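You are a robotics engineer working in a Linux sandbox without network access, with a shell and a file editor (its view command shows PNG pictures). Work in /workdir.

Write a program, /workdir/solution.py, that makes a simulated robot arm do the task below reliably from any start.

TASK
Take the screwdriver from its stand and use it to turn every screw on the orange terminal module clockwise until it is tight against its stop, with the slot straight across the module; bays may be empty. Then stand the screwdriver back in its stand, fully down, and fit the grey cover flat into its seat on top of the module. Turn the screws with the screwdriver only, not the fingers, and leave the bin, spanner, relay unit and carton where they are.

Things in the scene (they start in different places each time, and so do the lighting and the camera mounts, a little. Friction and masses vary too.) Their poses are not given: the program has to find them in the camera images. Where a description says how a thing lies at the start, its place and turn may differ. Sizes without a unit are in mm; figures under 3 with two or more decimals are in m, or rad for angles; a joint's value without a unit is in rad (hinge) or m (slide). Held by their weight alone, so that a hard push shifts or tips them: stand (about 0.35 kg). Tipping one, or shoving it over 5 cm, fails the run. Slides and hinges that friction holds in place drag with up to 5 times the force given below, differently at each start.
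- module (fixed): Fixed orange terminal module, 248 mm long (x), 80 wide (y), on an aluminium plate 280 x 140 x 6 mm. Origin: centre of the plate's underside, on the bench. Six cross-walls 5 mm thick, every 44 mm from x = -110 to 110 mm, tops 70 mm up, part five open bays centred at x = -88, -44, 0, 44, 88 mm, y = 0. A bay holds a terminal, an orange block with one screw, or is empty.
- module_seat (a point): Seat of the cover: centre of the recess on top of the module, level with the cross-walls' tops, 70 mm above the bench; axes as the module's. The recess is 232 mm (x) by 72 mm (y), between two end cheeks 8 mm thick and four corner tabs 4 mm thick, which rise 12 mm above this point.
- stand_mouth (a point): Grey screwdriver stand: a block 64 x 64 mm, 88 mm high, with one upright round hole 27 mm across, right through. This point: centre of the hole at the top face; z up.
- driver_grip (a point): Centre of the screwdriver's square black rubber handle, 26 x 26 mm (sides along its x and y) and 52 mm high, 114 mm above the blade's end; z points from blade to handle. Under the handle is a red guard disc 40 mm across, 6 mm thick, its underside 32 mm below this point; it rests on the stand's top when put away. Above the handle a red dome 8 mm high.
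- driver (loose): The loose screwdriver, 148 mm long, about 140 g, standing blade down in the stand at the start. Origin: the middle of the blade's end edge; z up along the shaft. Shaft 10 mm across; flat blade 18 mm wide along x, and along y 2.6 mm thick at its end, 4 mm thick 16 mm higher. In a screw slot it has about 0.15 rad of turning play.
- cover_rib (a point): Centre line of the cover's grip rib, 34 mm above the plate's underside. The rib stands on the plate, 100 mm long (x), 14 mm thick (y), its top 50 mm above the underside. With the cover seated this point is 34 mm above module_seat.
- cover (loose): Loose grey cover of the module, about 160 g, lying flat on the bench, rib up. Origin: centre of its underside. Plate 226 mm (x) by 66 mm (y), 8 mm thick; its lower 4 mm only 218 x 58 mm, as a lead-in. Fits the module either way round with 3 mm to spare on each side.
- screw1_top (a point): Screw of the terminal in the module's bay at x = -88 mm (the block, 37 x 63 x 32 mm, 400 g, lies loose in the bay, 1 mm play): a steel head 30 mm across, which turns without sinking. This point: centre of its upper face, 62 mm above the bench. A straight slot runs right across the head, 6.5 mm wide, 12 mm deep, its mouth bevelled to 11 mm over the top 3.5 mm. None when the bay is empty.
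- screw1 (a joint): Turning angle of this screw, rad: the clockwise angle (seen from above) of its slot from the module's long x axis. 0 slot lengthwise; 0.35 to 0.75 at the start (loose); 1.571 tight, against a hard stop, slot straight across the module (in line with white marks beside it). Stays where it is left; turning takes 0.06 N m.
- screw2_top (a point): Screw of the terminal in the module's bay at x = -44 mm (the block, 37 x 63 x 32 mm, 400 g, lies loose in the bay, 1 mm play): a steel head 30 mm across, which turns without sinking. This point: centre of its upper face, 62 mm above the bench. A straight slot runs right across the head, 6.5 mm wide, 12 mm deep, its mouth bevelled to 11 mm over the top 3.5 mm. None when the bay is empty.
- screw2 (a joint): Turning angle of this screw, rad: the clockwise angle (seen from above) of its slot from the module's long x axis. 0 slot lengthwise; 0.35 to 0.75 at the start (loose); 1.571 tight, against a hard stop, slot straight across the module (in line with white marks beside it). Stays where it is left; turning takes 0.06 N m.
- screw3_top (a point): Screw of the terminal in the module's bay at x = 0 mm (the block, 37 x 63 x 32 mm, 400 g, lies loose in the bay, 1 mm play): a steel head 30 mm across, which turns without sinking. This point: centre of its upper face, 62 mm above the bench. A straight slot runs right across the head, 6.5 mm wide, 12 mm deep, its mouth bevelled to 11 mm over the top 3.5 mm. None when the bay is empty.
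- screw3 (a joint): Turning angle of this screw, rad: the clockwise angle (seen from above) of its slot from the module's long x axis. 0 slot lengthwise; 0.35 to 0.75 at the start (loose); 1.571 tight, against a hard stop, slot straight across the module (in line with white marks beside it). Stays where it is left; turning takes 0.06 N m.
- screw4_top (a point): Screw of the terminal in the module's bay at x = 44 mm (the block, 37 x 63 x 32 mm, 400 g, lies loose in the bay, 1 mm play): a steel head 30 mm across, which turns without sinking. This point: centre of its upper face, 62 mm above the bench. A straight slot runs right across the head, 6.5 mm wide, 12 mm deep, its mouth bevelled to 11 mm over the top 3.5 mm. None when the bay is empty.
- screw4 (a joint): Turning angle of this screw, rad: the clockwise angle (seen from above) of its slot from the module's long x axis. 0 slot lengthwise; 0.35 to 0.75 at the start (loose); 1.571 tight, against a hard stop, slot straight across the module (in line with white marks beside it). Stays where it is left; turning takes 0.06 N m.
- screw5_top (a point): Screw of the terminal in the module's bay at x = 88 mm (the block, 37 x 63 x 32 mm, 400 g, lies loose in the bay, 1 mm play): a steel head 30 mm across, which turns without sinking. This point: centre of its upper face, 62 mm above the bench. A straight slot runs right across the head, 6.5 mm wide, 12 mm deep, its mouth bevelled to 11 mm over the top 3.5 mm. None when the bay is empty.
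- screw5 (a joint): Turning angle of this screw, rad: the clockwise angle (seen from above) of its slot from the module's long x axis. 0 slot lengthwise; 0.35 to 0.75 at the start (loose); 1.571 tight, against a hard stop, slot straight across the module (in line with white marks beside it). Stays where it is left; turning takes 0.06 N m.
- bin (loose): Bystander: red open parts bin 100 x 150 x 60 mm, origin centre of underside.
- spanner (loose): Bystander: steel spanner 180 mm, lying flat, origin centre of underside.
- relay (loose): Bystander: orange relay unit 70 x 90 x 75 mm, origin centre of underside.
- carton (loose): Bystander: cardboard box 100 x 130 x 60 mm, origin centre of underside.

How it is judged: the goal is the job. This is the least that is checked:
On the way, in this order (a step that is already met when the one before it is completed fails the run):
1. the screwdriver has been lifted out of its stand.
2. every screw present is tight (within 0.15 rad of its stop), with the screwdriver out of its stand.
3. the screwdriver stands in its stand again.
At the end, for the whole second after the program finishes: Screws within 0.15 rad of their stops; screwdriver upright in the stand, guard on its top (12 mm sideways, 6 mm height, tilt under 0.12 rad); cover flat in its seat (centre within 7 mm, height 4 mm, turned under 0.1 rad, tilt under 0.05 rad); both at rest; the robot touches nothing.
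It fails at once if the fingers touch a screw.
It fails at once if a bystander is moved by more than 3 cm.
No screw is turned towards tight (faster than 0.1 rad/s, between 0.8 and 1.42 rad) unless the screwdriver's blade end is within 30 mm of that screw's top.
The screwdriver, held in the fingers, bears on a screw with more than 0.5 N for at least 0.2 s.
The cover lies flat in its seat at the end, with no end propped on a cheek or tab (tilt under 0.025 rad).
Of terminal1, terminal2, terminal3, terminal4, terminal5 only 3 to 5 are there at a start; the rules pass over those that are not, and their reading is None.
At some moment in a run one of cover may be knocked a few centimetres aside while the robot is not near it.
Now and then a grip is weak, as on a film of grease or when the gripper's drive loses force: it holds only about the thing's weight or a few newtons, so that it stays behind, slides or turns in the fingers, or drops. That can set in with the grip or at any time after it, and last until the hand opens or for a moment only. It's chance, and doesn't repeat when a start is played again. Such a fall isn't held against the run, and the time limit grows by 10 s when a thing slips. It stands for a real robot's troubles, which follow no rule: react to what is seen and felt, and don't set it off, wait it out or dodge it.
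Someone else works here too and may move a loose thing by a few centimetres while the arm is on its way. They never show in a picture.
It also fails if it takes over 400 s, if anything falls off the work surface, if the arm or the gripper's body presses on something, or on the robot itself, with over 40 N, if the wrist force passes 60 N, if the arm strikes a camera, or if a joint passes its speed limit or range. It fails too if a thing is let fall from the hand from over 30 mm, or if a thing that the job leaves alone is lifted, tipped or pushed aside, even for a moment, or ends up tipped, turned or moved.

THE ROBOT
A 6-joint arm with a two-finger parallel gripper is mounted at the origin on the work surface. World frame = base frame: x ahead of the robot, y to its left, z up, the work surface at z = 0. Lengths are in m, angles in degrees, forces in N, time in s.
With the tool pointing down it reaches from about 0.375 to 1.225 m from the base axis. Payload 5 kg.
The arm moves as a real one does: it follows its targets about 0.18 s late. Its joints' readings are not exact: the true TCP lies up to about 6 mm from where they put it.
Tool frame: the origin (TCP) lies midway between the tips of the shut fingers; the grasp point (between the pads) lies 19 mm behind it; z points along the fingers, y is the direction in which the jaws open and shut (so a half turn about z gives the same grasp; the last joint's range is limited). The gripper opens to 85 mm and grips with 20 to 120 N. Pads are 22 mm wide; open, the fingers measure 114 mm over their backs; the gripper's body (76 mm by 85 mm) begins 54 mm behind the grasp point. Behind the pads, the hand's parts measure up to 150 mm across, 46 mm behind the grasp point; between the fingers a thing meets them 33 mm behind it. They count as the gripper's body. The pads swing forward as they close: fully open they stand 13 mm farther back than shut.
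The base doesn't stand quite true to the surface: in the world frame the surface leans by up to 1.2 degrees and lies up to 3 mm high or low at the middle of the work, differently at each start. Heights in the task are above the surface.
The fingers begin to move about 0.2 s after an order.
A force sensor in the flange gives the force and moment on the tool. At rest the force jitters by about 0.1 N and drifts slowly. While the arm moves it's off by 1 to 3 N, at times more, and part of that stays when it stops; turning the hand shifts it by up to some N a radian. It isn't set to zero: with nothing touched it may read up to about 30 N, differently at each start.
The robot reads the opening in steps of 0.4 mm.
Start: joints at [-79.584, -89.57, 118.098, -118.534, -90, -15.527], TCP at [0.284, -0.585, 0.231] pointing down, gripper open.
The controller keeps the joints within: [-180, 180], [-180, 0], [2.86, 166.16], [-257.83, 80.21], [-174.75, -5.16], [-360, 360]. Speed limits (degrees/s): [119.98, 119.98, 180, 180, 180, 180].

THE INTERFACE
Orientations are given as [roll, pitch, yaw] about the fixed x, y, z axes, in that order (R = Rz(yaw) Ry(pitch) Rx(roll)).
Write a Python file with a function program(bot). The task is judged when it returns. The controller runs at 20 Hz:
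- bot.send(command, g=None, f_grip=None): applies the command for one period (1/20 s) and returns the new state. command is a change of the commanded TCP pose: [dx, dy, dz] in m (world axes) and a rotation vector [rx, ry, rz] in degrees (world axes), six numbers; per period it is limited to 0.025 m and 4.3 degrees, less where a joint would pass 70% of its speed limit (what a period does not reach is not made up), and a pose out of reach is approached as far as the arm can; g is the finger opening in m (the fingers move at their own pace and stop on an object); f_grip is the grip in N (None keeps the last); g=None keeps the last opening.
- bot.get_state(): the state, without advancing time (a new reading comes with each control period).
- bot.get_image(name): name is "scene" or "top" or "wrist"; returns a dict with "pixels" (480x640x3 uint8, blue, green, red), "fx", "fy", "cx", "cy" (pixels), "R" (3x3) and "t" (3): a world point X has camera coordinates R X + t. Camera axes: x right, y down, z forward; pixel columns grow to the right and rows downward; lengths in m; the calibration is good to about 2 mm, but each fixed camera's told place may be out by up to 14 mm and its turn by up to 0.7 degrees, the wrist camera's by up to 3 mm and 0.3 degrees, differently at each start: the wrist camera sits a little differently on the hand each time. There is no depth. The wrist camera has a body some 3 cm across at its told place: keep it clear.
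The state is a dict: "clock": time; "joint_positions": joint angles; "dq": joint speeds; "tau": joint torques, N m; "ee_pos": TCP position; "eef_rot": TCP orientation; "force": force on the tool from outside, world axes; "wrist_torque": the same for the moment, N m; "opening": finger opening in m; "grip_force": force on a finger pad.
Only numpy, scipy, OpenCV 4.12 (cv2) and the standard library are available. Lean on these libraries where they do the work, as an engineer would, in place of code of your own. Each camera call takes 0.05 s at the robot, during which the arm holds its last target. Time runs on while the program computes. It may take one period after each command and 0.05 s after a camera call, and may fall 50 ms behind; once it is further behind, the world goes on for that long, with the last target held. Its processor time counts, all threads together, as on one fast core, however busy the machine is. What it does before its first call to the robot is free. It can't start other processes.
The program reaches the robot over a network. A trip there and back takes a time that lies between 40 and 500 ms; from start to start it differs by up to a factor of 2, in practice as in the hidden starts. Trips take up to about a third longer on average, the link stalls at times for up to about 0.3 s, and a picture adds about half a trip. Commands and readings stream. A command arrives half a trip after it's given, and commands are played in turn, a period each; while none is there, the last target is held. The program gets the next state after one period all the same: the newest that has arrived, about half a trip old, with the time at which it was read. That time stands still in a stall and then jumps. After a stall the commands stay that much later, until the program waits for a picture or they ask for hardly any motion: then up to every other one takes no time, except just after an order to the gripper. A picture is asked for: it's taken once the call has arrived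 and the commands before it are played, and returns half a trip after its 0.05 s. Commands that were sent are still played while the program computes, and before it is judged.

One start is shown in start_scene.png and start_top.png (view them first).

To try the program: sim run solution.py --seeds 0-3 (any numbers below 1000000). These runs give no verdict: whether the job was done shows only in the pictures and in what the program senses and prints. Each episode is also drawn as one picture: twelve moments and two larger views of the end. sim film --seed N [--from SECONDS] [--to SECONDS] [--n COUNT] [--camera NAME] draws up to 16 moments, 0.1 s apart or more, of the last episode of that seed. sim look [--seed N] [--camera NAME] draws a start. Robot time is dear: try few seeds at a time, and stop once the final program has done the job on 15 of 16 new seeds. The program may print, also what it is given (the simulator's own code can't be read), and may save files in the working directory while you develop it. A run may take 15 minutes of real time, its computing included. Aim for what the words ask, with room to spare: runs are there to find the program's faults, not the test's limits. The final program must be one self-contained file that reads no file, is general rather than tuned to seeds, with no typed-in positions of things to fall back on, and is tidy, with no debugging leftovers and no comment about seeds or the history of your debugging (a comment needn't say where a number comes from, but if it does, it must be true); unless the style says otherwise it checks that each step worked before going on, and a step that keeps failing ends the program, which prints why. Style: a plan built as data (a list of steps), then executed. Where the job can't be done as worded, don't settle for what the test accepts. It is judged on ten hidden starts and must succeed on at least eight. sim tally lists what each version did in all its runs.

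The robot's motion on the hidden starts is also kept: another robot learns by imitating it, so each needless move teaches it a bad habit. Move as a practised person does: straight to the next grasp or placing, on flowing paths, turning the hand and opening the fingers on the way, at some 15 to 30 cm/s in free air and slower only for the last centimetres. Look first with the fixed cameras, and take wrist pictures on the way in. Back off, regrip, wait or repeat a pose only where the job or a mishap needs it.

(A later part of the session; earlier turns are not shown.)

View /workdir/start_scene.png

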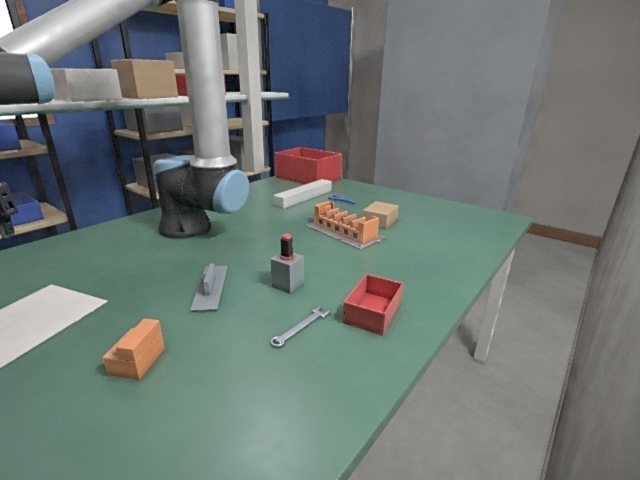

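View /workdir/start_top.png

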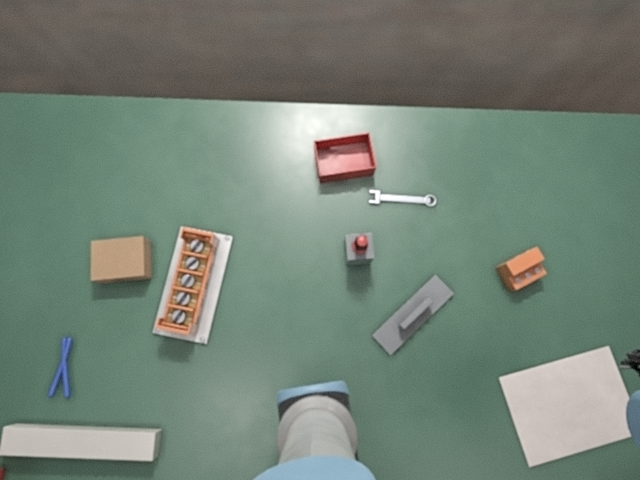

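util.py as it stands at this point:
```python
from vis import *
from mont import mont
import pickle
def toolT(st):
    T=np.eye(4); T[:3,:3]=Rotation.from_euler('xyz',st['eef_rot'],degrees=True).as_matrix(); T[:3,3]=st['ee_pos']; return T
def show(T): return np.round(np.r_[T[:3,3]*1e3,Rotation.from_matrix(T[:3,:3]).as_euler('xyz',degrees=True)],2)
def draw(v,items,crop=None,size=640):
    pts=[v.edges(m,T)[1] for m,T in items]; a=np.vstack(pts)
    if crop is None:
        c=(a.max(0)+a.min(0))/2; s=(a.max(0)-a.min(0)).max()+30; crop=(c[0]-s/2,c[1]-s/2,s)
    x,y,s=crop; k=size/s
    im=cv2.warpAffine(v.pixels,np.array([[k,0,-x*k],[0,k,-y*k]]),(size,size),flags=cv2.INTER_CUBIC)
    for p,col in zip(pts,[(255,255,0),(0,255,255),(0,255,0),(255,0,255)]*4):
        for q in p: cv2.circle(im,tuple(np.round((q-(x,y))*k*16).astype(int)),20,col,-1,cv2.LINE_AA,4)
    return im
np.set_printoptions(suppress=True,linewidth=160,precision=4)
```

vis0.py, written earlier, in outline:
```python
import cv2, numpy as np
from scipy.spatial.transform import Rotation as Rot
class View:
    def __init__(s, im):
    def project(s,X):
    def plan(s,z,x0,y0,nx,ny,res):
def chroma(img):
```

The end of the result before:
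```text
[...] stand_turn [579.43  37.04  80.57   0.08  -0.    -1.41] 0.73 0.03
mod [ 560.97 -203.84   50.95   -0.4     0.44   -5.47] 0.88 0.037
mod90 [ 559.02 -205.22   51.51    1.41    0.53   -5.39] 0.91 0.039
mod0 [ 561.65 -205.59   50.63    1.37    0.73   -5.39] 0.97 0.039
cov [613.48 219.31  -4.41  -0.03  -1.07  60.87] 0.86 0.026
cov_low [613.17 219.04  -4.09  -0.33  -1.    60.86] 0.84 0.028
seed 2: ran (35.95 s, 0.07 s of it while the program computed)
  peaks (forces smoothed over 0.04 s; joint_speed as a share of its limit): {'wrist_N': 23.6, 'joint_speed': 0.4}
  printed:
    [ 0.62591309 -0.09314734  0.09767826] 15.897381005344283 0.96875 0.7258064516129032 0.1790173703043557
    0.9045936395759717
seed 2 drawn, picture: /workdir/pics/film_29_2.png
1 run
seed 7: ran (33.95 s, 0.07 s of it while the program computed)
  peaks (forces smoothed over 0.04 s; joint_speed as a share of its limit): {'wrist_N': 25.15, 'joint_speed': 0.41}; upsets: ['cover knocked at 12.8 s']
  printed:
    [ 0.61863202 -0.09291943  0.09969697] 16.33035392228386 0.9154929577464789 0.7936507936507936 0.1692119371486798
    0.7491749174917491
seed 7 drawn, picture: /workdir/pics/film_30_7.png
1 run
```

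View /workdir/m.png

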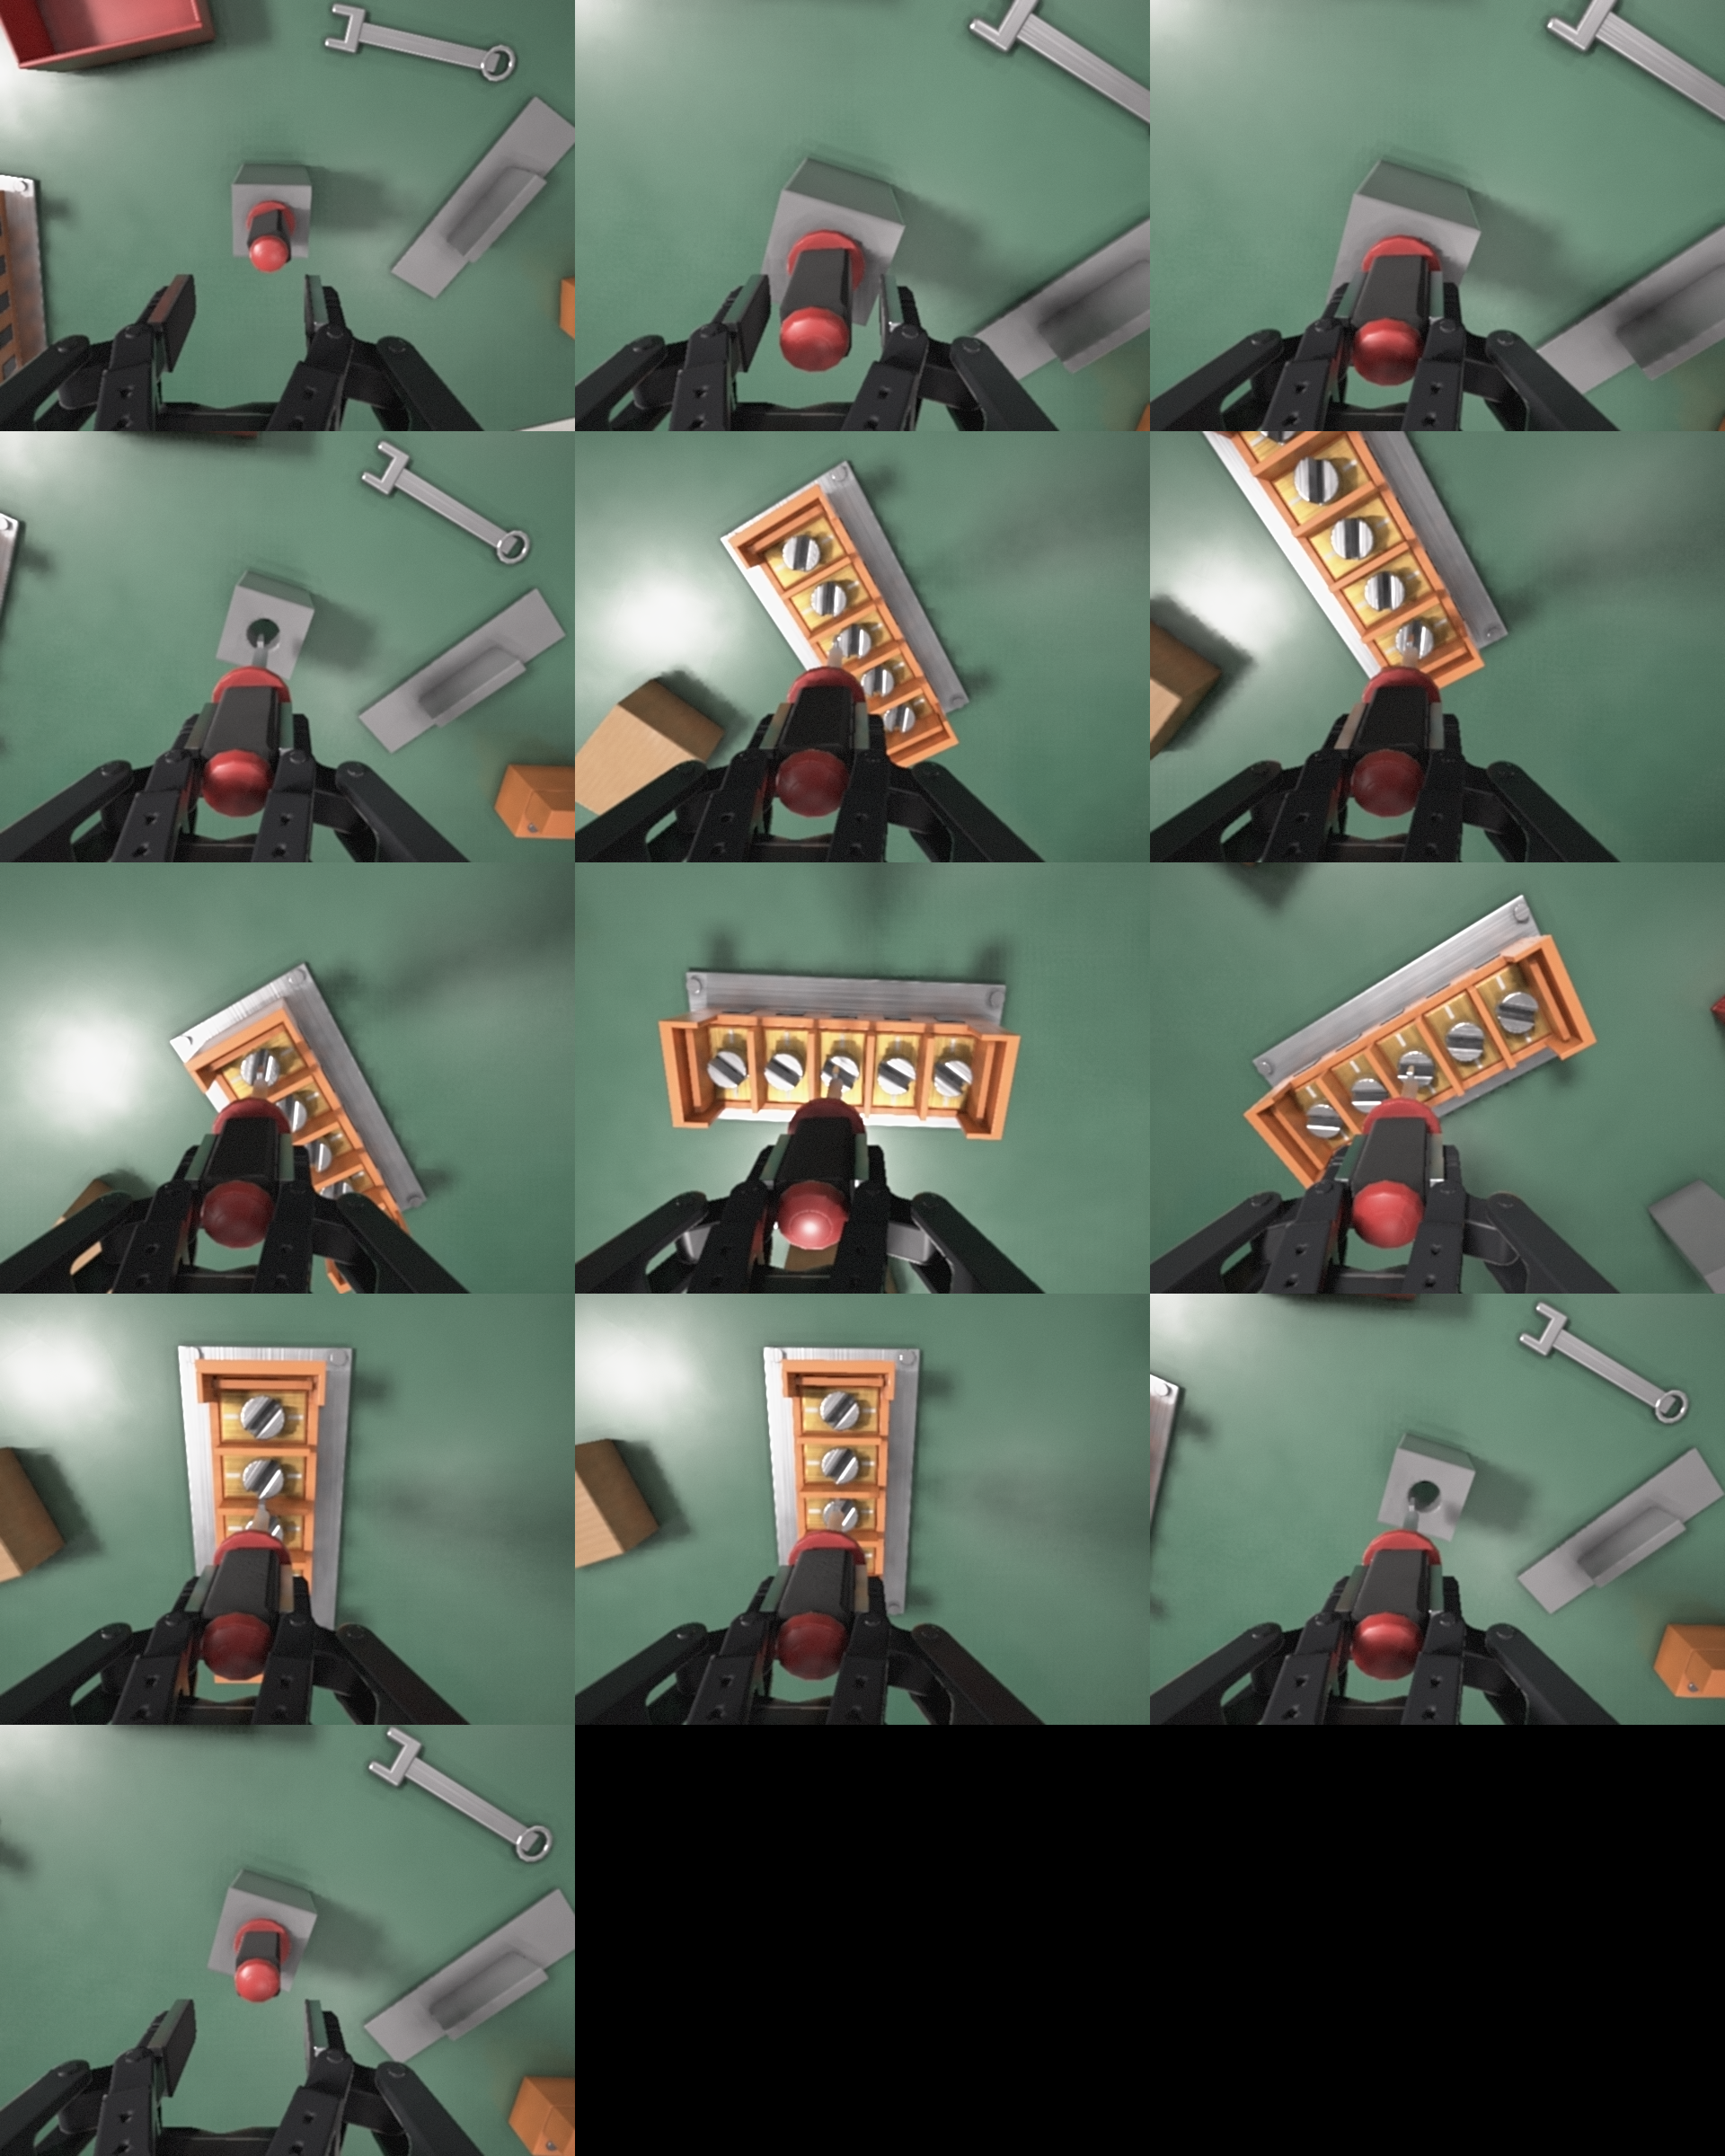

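```bash
cd /workdir; cat > t3.py <<'E'
from util import *
out=[]
for f in ('d/p2_00.pk','d/p2_01.pk'):
    pics,log=pickle.load(open(f,'rb'))
    for i,(x,y,s) in ((2,(170,230,210)),(4,(170,200,210)),(6,(240,200,100))):
        out.append(cv2.resize((255*(pics[i][1]['pixels'][y:y+s,x:x+s]/255.)**.7).astype(np.uint8),(640,640),interpolation=cv2.INTER_CUBIC))
    t=[p[2]['clock'] for p in pics if p[0]=='press'][0]
    for p,e,s in log:
        if t-2.2<s['clock']<t+.8: print(round(s['clock'],2),round(p[2]*1e3,2),round(s['ee_pos'][2]*1e3,2),s['force'].round(1),s['wrist_torque'].round(3),s['opening'],round(s['grip_force'],1))
    t=[p[2]['clock'] for p in pics if p[0]=='pre'][0]
    for p,e,s in log[::2]:
        if t-.2<s['clock']<t+3.2: print(round(s['clock'],2),round(p[2]*1e3,2),round(s['ee_pos'][2]*1e3,2),s['force'].round(1),s['wrist_torque'].round(3),s['opening'],round(s['grip_force'],1))
mont(out)
E
python3 t3.py
```

View /workdir/m.png

```text
24.52 165.71 166.97 [-0.3 -0.1 -8.7] [ 0.103 -0.009  0.006] 0.025527 38.5
24.56 165.56 166.86 [ 0.3 -0.3 -8.2] [0.098 0.003 0.01 ] 0.025527 38.5
24.62 165.41 166.67 [ 0.2 -0.3 -8.5] [ 0.103 -0.006  0.008] 0.025527 38.5
24.66 165.26 166.55 [ 0.1 -0.5 -8.2] [ 0.104 -0.008  0.009] 0.025527 38.5
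24.7 165.11 166.41 [ 0.2 -0.5 -8.8] [ 0.107 -0.001 -0.006] 0.025527 38.5
24.77 164.96 166.23 [-0.4 -0.2 -8.7] [ 0.105 -0.011 -0.012] 0.025527 38.5
24.82 164.81 166.08 [-0.5 -0.3 -8.7] [ 0.107 -0.016 -0.005] 0.025527 38.5
24.87 164.66 165.95 [-0.3 -0.9 -7.4] [ 0.085  0.017 -0.001] 0.025527 38.5
24.92 164.51 165.86 [-0.4 -0.8 -6. ] [0.01  0.173 0.001] 0.025527 38.7
24.96 164.36 165.81 [-0.6 -0.9 -4.7] [-0.035  0.275  0.005] 0.025527 38.8
25.01 164.21 165.74 [-1.2 -0.9 -2.8] [-0.1    0.413 -0.009] 0.025527 38.8
25.06 164.06 165.69 [-1.6 -1.2 -2. ] [-0.163  0.535 -0.002] 0.025527 38.9
25.06 163.91 165.69 [-1.6 -1.2 -2. ] [-0.163  0.535 -0.002] 0.025527 38.9
25.06 163.76 165.69 [-1.6 -1.2 -2. ] [-0.163  0.535 -0.002] 0.025527 38.9
25.18 163.61 165.52 [-2.  -1.2  1.2] [-0.31   0.863  0.003] 0.025527 39.1
25.27 163.46 165.44 [-2.8 -1.4  3.6] [-0.408  1.09   0.001] 0.025527 39.2
25.28 163.31 165.42 [-3.2 -1.7  4. ] [-0.429  1.125 -0.005] 0.025527 39.2
25.37 163.16 165.33 [-3.8 -1.8  5.9] [-0.521  1.327 -0.006] 0.025527 39.3
25.42 163.01 165.26 [-4.1 -2.   6.6] [-0.563  1.407 -0.005] 0.025527 39.4
25.46 163.01 165.26 [-4.4 -2.   7.8] [-0.608  1.491 -0.018] 0.025527 39.4
25.52 163.01 165.19 [-4.9 -2.3  9.3] [-0.669  1.631 -0.01 ] 0.025527 39.5
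25.56 163.01 165.17 [-5.  -2.7 11. ] [-0.721  1.729 -0.018] 0.025527 39.6
25.6 163.01 165.09 [-5.4 -3.  12.1] [-0.777  1.841 -0.025] 0.025527 39.7
25.67 163.01 165.0 [-5.7 -2.7 13.9] [-0.852  2.012 -0.016] 0.025527 39.8
25.72 163.01 164.95 [-6.1 -3.1 15.2] [-0.918  2.143 -0.011] 0.025527 39.9
25.76 163.01 164.9 [-6.2 -3.1 16.4] [-0.972  2.254 -0.012] 0.025527 40.0
25.81 163.01 164.86 [ 0.9  0.1 10.2] [ 0.077 -0.476 -0.003] 0.025527 37.8
25.86 163.01 164.85 [ 1.4 -1.  10.6] [-0.158 -0.598 -0.005] 0.025527 37.8
25.91 163.01 164.87 [ 1.3 -1.  11.3] [-0.208 -0.585 -0.002] 0.025527 37.9
25.97 163.01 164.81 [ 1.  -1.  12.2] [-0.236 -0.556 -0.006] 0.025527 37.9
26.0 163.01 164.82 [ 1.3 -0.9 12.2] [-0.234 -0.532 -0.007] 0.025527 37.9
26.04 163.01 164.83 [ 1.2 -1.  12.2] [-0.247 -0.505 -0.013] 0.025527 38.0
26.09 163.01 164.81 [ 1.1 -1.4 12.6] [-0.248 -0.505 -0.006] 0.025527 38.0
26.14 163.01 164.82 [ 1.  -1.1 12.4] [-0.243 -0.507 -0.009] 0.025527 38.0
26.7 163.67 164.8 [ 1.1 -1.2 12.1] [-0.232 -0.498 -0.004] 0.025527 38.0
26.74 165.51 164.8 [ 1.4 -1.5 12.5] [-0.239 -0.503 -0.006] 0.025527 38.0
26.8 168.33 164.77 [ 1.1 -1.  12.3] [-0.239 -0.498  0.003] 0.025527 38.0
26.85 171.93 164.81 [ 1.7 -1.4 12.6] [-0.246 -0.496 -0.008] 0.025527 38.0
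26.88 176.13 164.79 [ 1.2 -1.5 12.7] [-0.253 -0.498 -0.002] 0.025527 38.0
26.95 180.73 164.8 [ 1.  -1.3 12.5] [-0.242 -0.497 -0.003] 0.025527 38.0
27.0 185.51 164.79 [ 1.1 -1.3 11.9] [-0.228 -0.528 -0.   ] 0.025527 38.0
27.02 190.3 164.86 [ 1.5 -1.3 10.8] [-0.17  -0.59  -0.004] 0.025527 37.9
27.08 194.89 165.05 [ 2.3 -0.   3.4] [ 0.047 -0.99  -0.006] 0.025527 38.1
27.15 199.09 165.7 [ 0.5 -0.3 -9.2] [ 0.111 -0.117  0.002] 0.025527 38.8
27.2 202.7 166.89 [  0.2  -0.2 -11.5] [0.117 0.037 0.006] 0.025527 38.9
27.24 205.52 168.81 [ -0.1  -0.1 -12.1] [ 0.13   0.007 -0.002] 0.025527 38.9
27.28 207.36 171.36 [  0.1   0.3 -11.2] [ 0.121 -0.004 -0.008] 0.025527 38.9
27.34 208.01 175.72 [ -1.4   0.6 -10.7] [ 0.122 -0.025 -0.016] 0.025527 38.9
6.44 97.68 98.08 [-0.8  0.8 -7.2] [ 0.107  0.025 -0.012] 0.049911 0.0
6.56 97.68 97.8 [-1.1  0.4 -7.7] [ 0.106  0.024 -0.015] 0.049911 0.0
6.63 97.68 97.72 [-1.5  0.6 -7.7] [ 0.106  0.02  -0.019] 0.049911 0.0
6.76 97.68 97.7 [-1.1  0.5 -7.8] [ 0.112  0.029 -0.014] 0.049911 0.0
6.84 97.68 97.69 [-1.2  0.8 -7.6] [ 0.103  0.017 -0.018] 0.048768 0.0
6.96 97.68 97.7 [-0.9  0.9 -7.6] [ 0.105  0.015 -0.022] 0.031623 0.0
7.06 97.68 97.93 [-1.5  0.9 -3.4] [ 0.363  0.202 -0.024] 0.025908 38.2
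7.15 97.68 97.93 [-1.9  1.  -3.5] [ 0.373  0.177 -0.017] 0.025908 38.2
7.26 97.68 97.94 [-1.7  0.7 -3.8] [ 0.368  0.181 -0.021] 0.025908 38.2
7.35 97.68 97.92 [-1.7  0.9 -3.6] [ 0.363  0.179 -0.022] 0.025908 38.2
7.46 97.68 97.94 [-1.7  1.2 -3.5] [ 0.366  0.178 -0.022] 0.025908 38.2
7.56 97.68 97.92 [-1.9  0.7 -3.6] [ 0.373  0.175 -0.012] 0.025908 38.2
8.11 98.28 97.95 [-1.8  0.9 -3.7] [ 0.363  0.169 -0.012] 0.025908 38.2
8.19 102.8 97.93 [-1.4  1.  -4. ] [ 0.367  0.171 -0.019] 0.025908 38.2
8.31 111.01 97.93 [-1.8  1.  -3.8] [ 0.368  0.172 -0.019] 0.025908 38.2
8.38 122.04 97.93 [-1.9  0.5 -3.7] [ 0.348  0.14  -0.015] 0.025908 38.2
8.47 135.03 98.08 [-0.4 -0.  -9.2] [ 0.105  0.022 -0.012] 0.025527 38.5
8.61 149.09 101.16 [ -0.6   0.2 -10.9] [ 0.118  0.035 -0.009] 0.025527 38.5
8.71 163.38 107.35 [ -0.6   0.5 -12. ] [ 0.129  0.032 -0.015] 0.025527 38.5
8.78 177.01 113.19 [ -0.5   0.1 -10.8] [0.122 0.035 0.003] 0.025527 38.5
8.88 189.13 125.12 [ -1.    1.  -10.9] [ 0.128  0.029 -0.   ] 0.025527 38.5
9.01 198.85 141.39 [-2.6  1.  -9.7] [ 0.116  0.032 -0.011] 0.025527 38.5
9.09 205.33 152.9 [-1.2  0.2 -9.7] [ 0.107  0.031 -0.013] 0.025527 38.5
9.19 207.68 166.7 [ -0.1   1.3 -10.9] [ 0.124  0.019 -0.014] 0.025527 38.5
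9.31 207.68 181.41 [-0.5  1.  -9.5] [ 0.126  0.023 -0.009] 0.025527 38.5
9.39 207.68 190.28 [-0.7 -0.1 -9.5] [ 0.133  0.026 -0.011] 0.025527 38.5
23.5 160.14 161.38 [-1.8 -3.4 -1.2] [-0.069  0.044 -0.024] 0.025527 39.2
23.57 159.99 161.18 [-1.7 -3.1 -1. ] [-0.063  0.05  -0.019] 0.025527 39.2
23.62 159.84 161.04 [-1.3 -3.1 -1.3] [-0.063  0.031 -0.025] 0.025527 39.2
23.67 159.69 160.86 [-1.2 -3.6 -0.9] [-0.071  0.031 -0.02 ] 0.025527 39.2
23.71 159.54 160.76 [-0.7 -3.2 -1.2] [-0.072  0.029 -0.03 ] 0.025527 39.2
23.75 159.39 160.64 [-0.6 -3.1 -0.8] [-0.061  0.018 -0.031] 0.025527 39.2
23.79 159.24 160.5 [-1.  -3.1 -1.3] [-0.066  0.023 -0.03 ] 0.025527 39.2
23.87 159.09 160.29 [-0.7 -3.2 -1.1] [-0.072  0.023 -0.028] 0.025527 39.2
23.89 158.94 160.22 [-0.7 -3.3 -1.3] [-0.07   0.026 -0.027] 0.025527 39.2
23.95 158.79 160.04 [-1.1 -3.4 -1.4] [-0.067  0.041 -0.023] 0.025527 39.2
24.01 158.64 159.94 [-1.9 -2.7  1.1] [ 0.15   0.174 -0.021] 0.025527 39.6
24.06 158.49 159.84 [-2.  -2.4  2.9] [ 0.262  0.281 -0.026] 0.025527 39.7
24.12 158.34 159.81 [-1.9 -2.2  5.1] [ 0.401  0.38  -0.024] 0.025527 40.0
24.17 158.19 159.73 [-2.4 -2.3  6.5] [ 0.416  0.425 -0.021] 0.025527 40.1
24.22 158.04 159.65 [-2.7 -1.3  8.1] [ 0.583  0.546 -0.027] 0.025527 40.4
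24.27 157.89 159.6 [-3.  -0.7  9.7] [ 0.746  0.663 -0.012] 0.025527 40.6
24.31 157.74 159.56 [-2.8 -1.7 10.7] [ 0.445  0.61  -0.019] 0.025527 40.7
24.37 157.59 159.49 [-3.2 -1.1 12.2] [ 0.63   0.678 -0.018] 0.025527 40.8
24.41 157.44 159.46 [-3.2 -1.  12.8] [ 0.755  0.768 -0.024] 0.025527 41.0
24.45 157.29 159.42 [-4.  -0.7 14.4] [ 0.885  0.863 -0.03 ] 0.025527 41.2
24.52 157.14 159.3 [-4.  -0.6 16.5] [ 1.093  1.008 -0.028] 0.025527 41.5
24.57 157.14 159.24 [-4.4  0.1 18.3] [ 1.257  1.119 -0.022] 0.025527 41.7
24.61 157.14 159.19 [-4.9  0.4 19.8] [ 1.401  1.209 -0.026] 0.025527 41.9
24.66 157.14 159.12 [-5.   0.8 21.9] [ 1.559  1.319 -0.027] 0.025527 42.2
24.72 157.14 159.06 [-5.5  1.1 23.7] [ 1.728  1.438 -0.029] 0.025527 42.5
24.76 157.14 159.0 [-5.6  1.9 25.2] [ 1.866  1.522 -0.028] 0.025527 42.7
24.82 157.14 158.95 [-4.  -2.7 23.1] [ 0.09   0.978 -0.033] 0.025527 41.9
24.84 157.14 158.96 [-3.3 -4.1 21.7] [-0.358  0.704 -0.036] 0.025527 41.8
24.92 157.14 158.95 [-1.9 -4.6 22.7] [-0.572  0.502 -0.037] 0.025527 41.9
24.95 157.14 158.99 [-2.  -4.4 23.1] [-0.568  0.507 -0.039] 0.025527 41.9
25.01 157.14 158.97 [-1.9 -4.5 23.4] [-0.542  0.514 -0.039] 0.025527 41.9
25.06 157.14 158.96 [-2.4 -4.4 23.7] [-0.521  0.533 -0.032] 0.025527 41.9
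25.1 157.14 158.96 [-2.1 -4.6 23.8] [-0.517  0.533 -0.039] 0.025527 41.9
25.16 157.14 158.95 [-2.3 -4.5 23.6] [-0.506  0.53  -0.034] 0.025527 41.9
25.22 157.14 158.95 [-2.4 -4.8 23.7] [-0.506  0.543 -0.041] 0.025527 41.9
25.25 157.14 158.95 [-2.3 -4.2 23.8] [-0.504  0.541 -0.04 ] 0.025527 41.9
25.74 157.79 158.94 [-2.4 -4.4 24.1] [-0.499  0.548 -0.034] 0.025527 41.9
25.77 159.63 158.94 [-2.3 -4.5 23.9] [-0.497  0.544 -0.035] 0.025527 41.9
25.82 162.45 158.96 [-2.3 -4.6 23.8] [-0.503  0.541 -0.033] 0.025527 41.9
25.89 166.06 158.92 [-2.2 -4.5 24.1] [-0.498  0.548 -0.036] 0.025527 41.9
25.94 170.26 158.94 [-2.4 -4.3 24.1] [-0.497  0.544 -0.042] 0.025527 41.9
25.98 174.85 158.97 [-2.  -4.3 23.8] [-0.511  0.538 -0.037] 0.025527 41.9
26.04 179.64 159.04 [-1.9 -5.5 19.9] [-0.807  0.364 -0.035] 0.025527 41.5
26.07 184.43 159.16 [-1.3 -6.5 13.7] [-1.263  0.077 -0.035] 0.025527 40.7
26.14 189.02 159.86 [-1.2 -3.8 -0.2] [-0.167 -0.037 -0.028] 0.025527 39.3
26.18 193.22 160.76 [-1.6 -2.8 -2.7] [-0.027  0.068 -0.013] 0.025527 39.2
26.24 196.82 163.46 [-1.6 -3.  -2.4] [-0.053  0.047 -0.031] 0.025527 39.2
26.27 199.64 165.55 [-2.5 -3.9 -2. ] [-0.074  0.05  -0.013] 0.025527 39.2
26.33 201.48 169.87 [-1.7 -1.9 -0.4] [-0.049  0.026 -0.015] 0.025527 39.2
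26.38 202.14 174.05 [-1.8 -2.9 -0.4] [-0.069  0.025 -0.023] 0.025527 39.2
6.38 99.7 100.05 [-3.  -3.3  1.3] [-0.056  0.068  0.013] 0.049911 0.0
6.47 99.7 99.81 [-2.8 -3.5  2. ] [-0.064  0.06   0.012] 0.049911 0.0
6.58 99.7 99.73 [-2.5 -3.3  1.8] [-0.051  0.053  0.002] 0.049911 0.0
6.67 99.7 99.72 [-2.3 -3.6  2.1] [-0.059  0.051  0.004] 0.049911 0.0
6.78 99.7 99.7 [-2.5 -3.5  2. ] [-0.06   0.05  -0.001] 0.041528999999999996 0.0
6.88 99.7 99.69 [-2.  -3.8  2.4] [-0.225  0.014  0.006] 0.027813 0.6
6.97 99.7 99.91 [-3.  -3.1  5. ] [0.118 0.095 0.   ] 0.025527 39.1
7.08 99.7 99.89 [-3.  -3.2  4.7] [0.119 0.092 0.01 ] 0.025527 39.1
7.17 99.7 99.88 [-2.7 -3.   4.8] [0.123 0.08  0.006] 0.025527 39.1
7.28 99.7 99.92 [-2.9 -3.2  4.6] [0.124 0.091 0.016] 0.025527 39.1
7.38 99.7 99.89 [-3.  -3.1  4.8] [0.121 0.087 0.003] 0.025527 39.1
7.48 99.7 99.9 [-2.8 -3.2  4.5] [0.123 0.098 0.004] 0.025527 39.1
8.0 100.36 99.9 [-3.  -3.3  4.7] [0.112 0.082 0.01 ] 0.025527 39.1
8.11 105.28 99.91 [-2.8 -3.2  4.5] [0.119 0.092 0.011] 0.025527 39.1
8.22 114.16 99.87 [-2.9 -3.3  4.6] [0.117 0.087 0.001] 0.025527 39.1
8.31 126.02 99.98 [-2.6 -4.2  1.1] [-0.071  0.002  0.002] 0.025527 39.1
8.41 139.86 101.32 [-3.2 -2.6 -0.8] [-0.062  0.063  0.003] 0.025527 39.2
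8.52 154.7 106.45 [-2.7 -3.2 -1. ] [-0.074  0.058  0.002] 0.025527 39.2
8.6 169.53 113.22 [-2.2 -3.6 -0.9] [-0.091  0.052 -0.003] 0.025527 39.2
8.71 183.37 125.1 [-1.2 -4.  -2.9] [-0.081  0.059  0.001] 0.025527 39.2
8.81 195.23 137.75 [-2.6 -3.1 -1.5] [-0.074  0.08   0.022] 0.025527 39.2
8.91 204.12 150.84 [-1.8 -3.5 -1.4] [-0.064  0.057 -0.   ] 0.025527 39.2
9.02 209.04 165.82 [-2.3 -2.4 -0.7] [-0.068  0.054  0.008] 0.025527 39.2
9.11 209.7 177.82 [-2.5 -3.2 -2.9] [-0.074  0.083  0.019] 0.025527 39.2
9.21 209.7 189.83 [-1.9 -3.8 -2.4] [-0.077  0.07  -0.001] 0.025527 39.2
```

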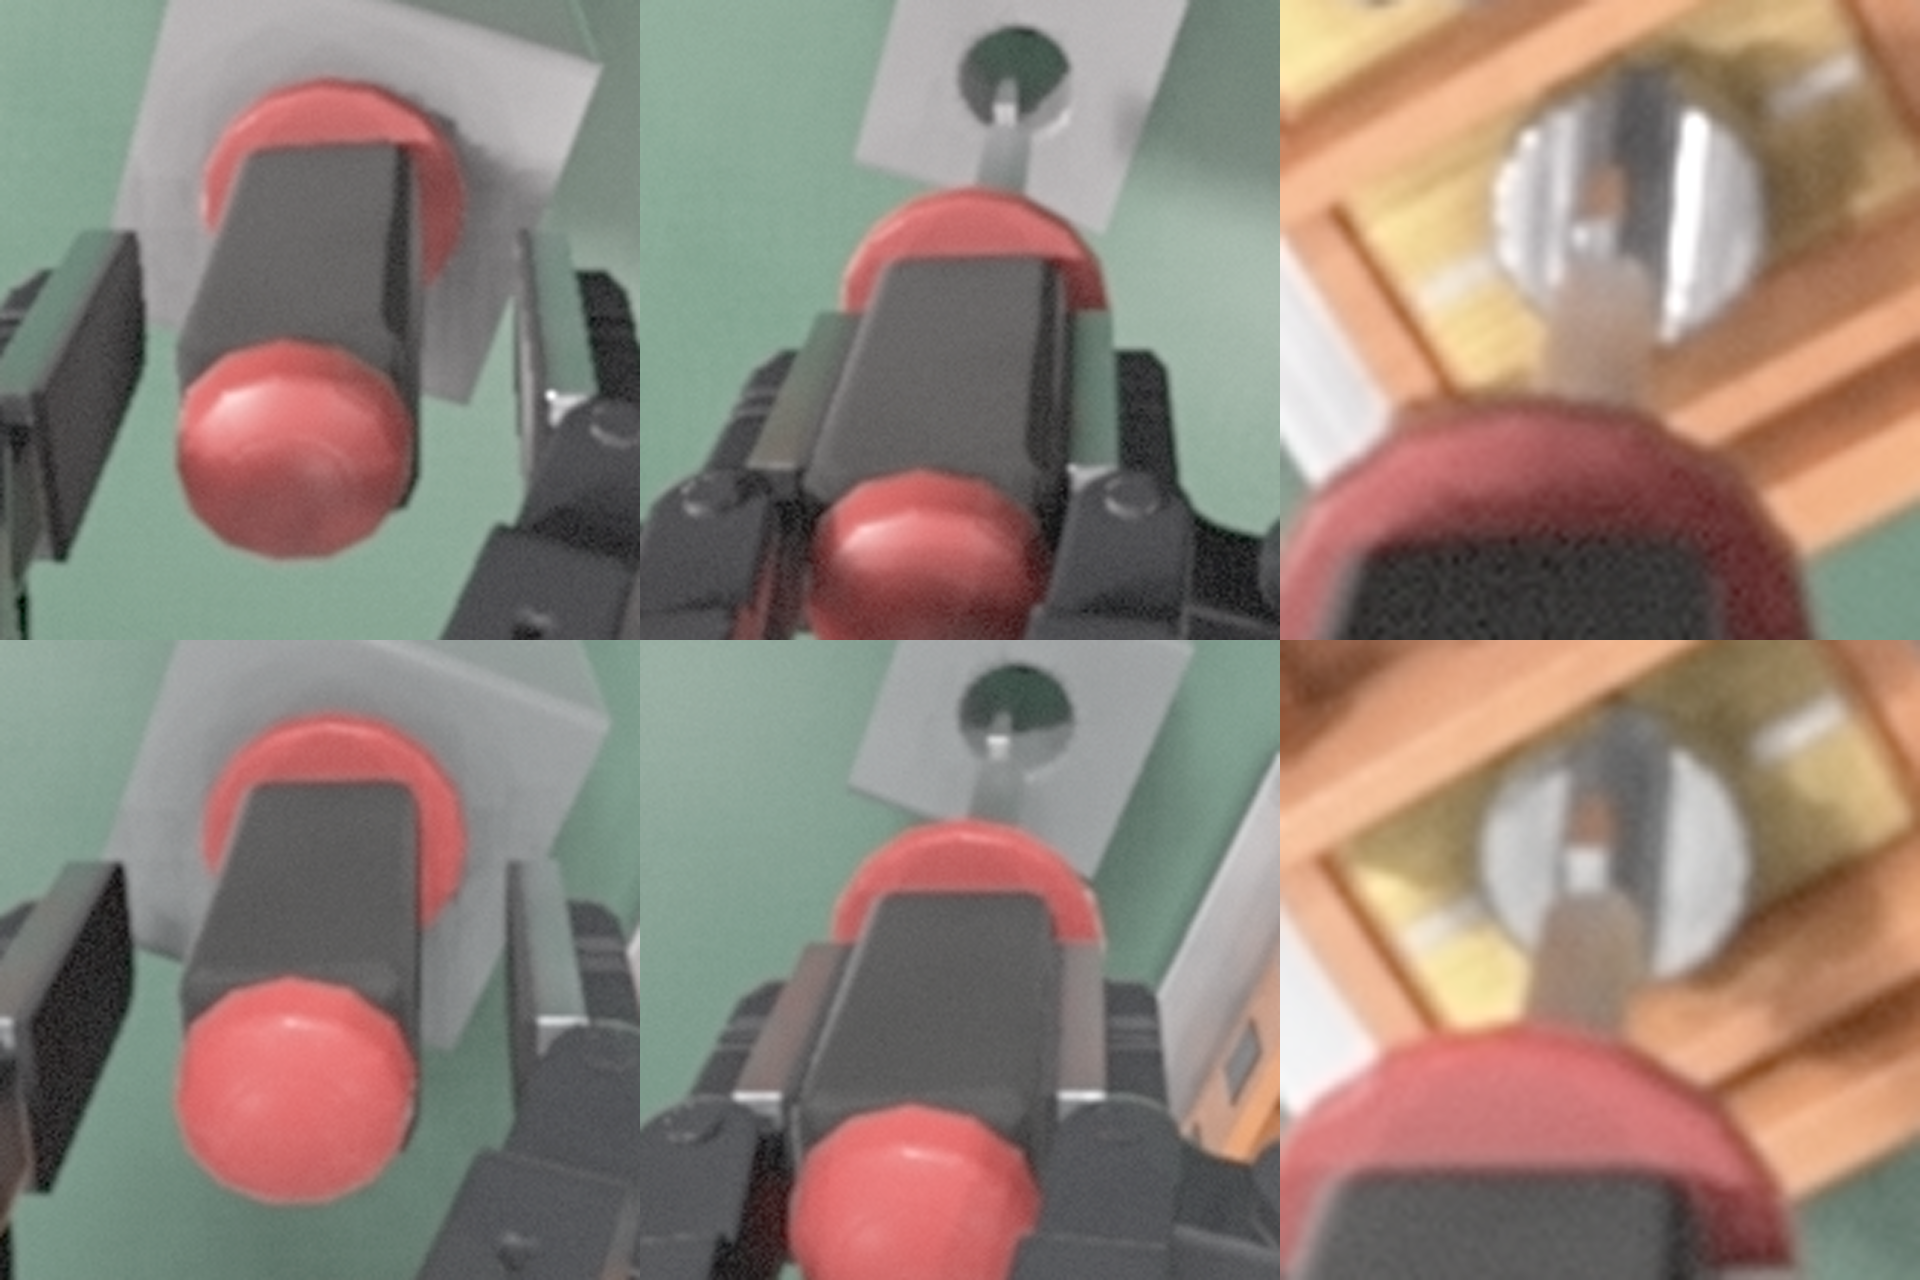

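```bash
cd /workdir; cat > t4.py <<'E'
from util import *
import vis0
from scipy.optimize import least_squares
DRV=np.array([box((-20,20),(-20,20),(7,13)),box((-13,13),(-13,13),(-53,7)),box((-9,9),(-5,5),(13,97))])
res={}
for name,fs in (('2',('d/p1_00.pk','d/p2_00.pk')),('5',('d/p1_01.pk',)),('7',('d/p2_01.pk',))):
  obs=[]
  for f in fs:
    pics=pickle.load(open(f,'rb'))[0]
    mod,st,cov=vis0.coarse(vis0.View(pics[0][1]))
    for tag,im,s,_,_ in pics[1:]:
        if tag.startswith('mod') or tag in('press','after'):
            v=View(im); H=toolT(s); v.screens=[(H,hand_boxes(s['opening']))]+([(H,DRV)] if s['opening']<.03 else [])
            T=v.search(MODULE,pose((mod[1],mod[2],0),mod[3]),.035,np.radians([-2,0,2]),np.arange(-.012,.0121,.004))
            r=[v.fit(MODULE,T@pose((0,0,.07),rotvec=(a,0,0))@pose((0,0,-.07)),[.02,.02,.02,.03,.03,.1],pivot=(0,0,.06)) for a in (-.02,0,.02)]
            T,q=max(r,key=lambda r:r[1]); v.fit(MODULE,T,[.02,.02,.02,.03,.03,.1],radii=(2,))
            X,uv,n,r,fo=v.last; k=fo&(abs(r)<1)
            print(name,tag,show(T@pose((0,0,.062))),round(q,2),'tcpz',round(H[2,3]*1e3,1),'yaw',round(np.degrees(yaw_of(H))), 'rms',r[k].std().round(2))
            obs.append((v,H,X[k],n[k],(v.project(X,T)*n).sum(1)[k]-r[k],T))
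  def f(x):
    out=[]
    for v,H,X,n,t,T in obs:
        G=H@pose((0,0,-.1425))@pose(x[:3],rotvec=x[3:6])@pose((0,0,.1425))@inv(H)
        out.append((v.project(X,inv(G)@obs[0][5]@pose(x[6:9],rotvec=x[9:]))*n).sum(1)-t)
    return np.r_[np.concatenate(out),x[2]*1e4,x[5]*1e3]
  s=least_squares(f,np.zeros(12),x_scale=1e-3); x=s.x; res[name]=x[:6]
  print('delta',x[:3]*1e3,np.degrees(x[3:6]),'rms',s.fun.std())
  for v,H,X,n,t,T in obs:
      G=H@pose((0,0,-.1425))@pose(x[:3],rotvec=x[3:6])@pose((0,0,.1425))@inv(H); print('   ',show(G@T@pose((0,0,.062))))
pickle.dump(res,open('d/he.pk','wb'))
E
python3 t4.py
```

```text
2 mod [515.09 245.71  58.94   0.84   1.06  -9.76] 0.98 tcpz 200.0 yaw -30 rms 0.34
2 mod90 [517.13 248.41  59.71   0.84   0.44  -9.82] 0.95 tcpz 180.0 yaw -90 rms 0.36
2 mod0 [515.28 243.57  58.9    0.94   0.9   -9.63] 0.99 tcpz 220.0 yaw 0 rms 0.32
2 mod [515.18 246.21  58.82   1.01   1.    -9.76] 0.96 tcpz 209.8 yaw -39 rms 0.36
2 mod [515.16 245.16  58.66   0.76   0.21 -10.03] 0.98 tcpz 175.3 yaw -39 rms 0.35
2 mod [515.13 246.79  60.66   0.78   1.01  -9.81] 0.98 tcpz 172.1 yaw -39 rms 0.32
2 mod [517.53 248.44  59.68   1.02   0.39  -9.9 ] 0.95 tcpz 173.7 yaw -99 rms 0.43
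2 mod [517.61 241.61  59.45   0.88   0.34  -9.74] 0.93 tcpz 173.7 yaw 51 rms 0.4
2 press [514.85 244.27  58.73   0.91   1.02  -9.77] 0.97 tcpz 164.8 yaw -9 rms 0.36
2 after [515.12 244.45  59.1    0.88   1.    -9.84] 0.95 tcpz 206.7 yaw -9 rms 0.35
delta [ 2.923  -1.5155  0.0047] [-0.0134  0.0859 -0.3428] rms 0.4965388851293599
    [518.71 245.17  58.91   0.8    0.98  -9.42]
    [518.56 244.98  59.71   0.75   0.44  -9.48]
    [518.67 244.9   58.86   0.94   0.81  -9.29]
    [518.7  245.09  58.79   0.96   0.93  -9.42]
    [518.73 244.71  58.75   0.7    0.14  -9.69]
    [518.51 245.31  60.55   0.73   0.94  -9.46]
    [518.43 244.95  59.67   0.94   0.41  -9.55]
    [518.58 245.1   59.45   0.95   0.28  -9.4 ]
    [518.31 245.04  58.7    0.89   0.94  -9.43]
    [518.64 245.21  59.06   0.87   0.91  -9.5 ]
5 mod [ 560.78 -205.82   50.79    1.28    0.44   -5.41] 0.97 tcpz 200.0 yaw -30 rms 0.36
5 mod90 [ 559.02 -205.22   51.51    1.4     0.52   -5.39] 0.91 tcpz 180.0 yaw -90 rms 0.35
5 mod0 [ 561.66 -205.58   50.63    1.36    0.74   -5.39] 0.97 tcpz 220.0 yaw 0 rms 0.34
delta [-1.7108 -2.0224  0.    ] [-0.0839  0.121   0.    ] rms 0.37925235776620114
    [ 560.63 -203.89   50.8     1.15    0.37   -5.41]
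    [ 560.65 -204.08   51.52    1.27    0.6    -5.39]
    [ 560.61 -204.01   50.64    1.28    0.61   -5.4 ]
7 mod [ 459.36 -229.04   53.73    1.62    0.2    -6.53] 0.79 tcpz 209.9 yaw -36 rms 0.37
7 mod [ 459.88 -229.5    53.78    1.07   -0.45   -6.65] 0.83 tcpz 169.2 yaw -36 rms 0.4
7 mod [ 458.77 -228.89   54.61    1.62   -0.11   -6.57] 0.96 tcpz 168.3 yaw -36 rms 0.33
7 mod [ 460.71 -228.54   54.47    1.84   -0.2    -6.5 ] 0.92 tcpz 168.6 yaw -96 rms 0.41
7 mod [ 459.49 -231.33   54.67    0.44   -0.14   -6.5 ] 0.86 tcpz 168.6 yaw 54 rms 0.41
7 press [ 458.78 -229.06   51.25    0.9     0.06   -6.53] 0.84 tcpz 159.0 yaw -6 rms 0.3
7 after [ 458.81 -229.37   52.33    1.03    0.07   -6.62] 0.94 tcpz 201.2 yaw -6 rms 0.4
delta [-0.0067 -0.1502  0.0045] [-0.0539  0.3706 -0.1698] rms 0.6754729345615182
    [ 460.84 -230.29   53.7     1.39   -0.1    -6.36]
    [ 461.2  -230.29   54.22    0.84   -0.74   -6.48]
    [ 460.02 -230.19   54.14    1.39   -0.4    -6.4 ]
    [ 460.45 -230.18   54.44    1.47   -0.15   -6.33]
    [ 460.53 -230.04   54.68    0.74   -0.37   -6.33]
    [ 460.36 -229.39   51.09    0.85   -0.31   -6.36]
    [ 460.65 -229.75   52.18    0.98   -0.3    -6.45]
```

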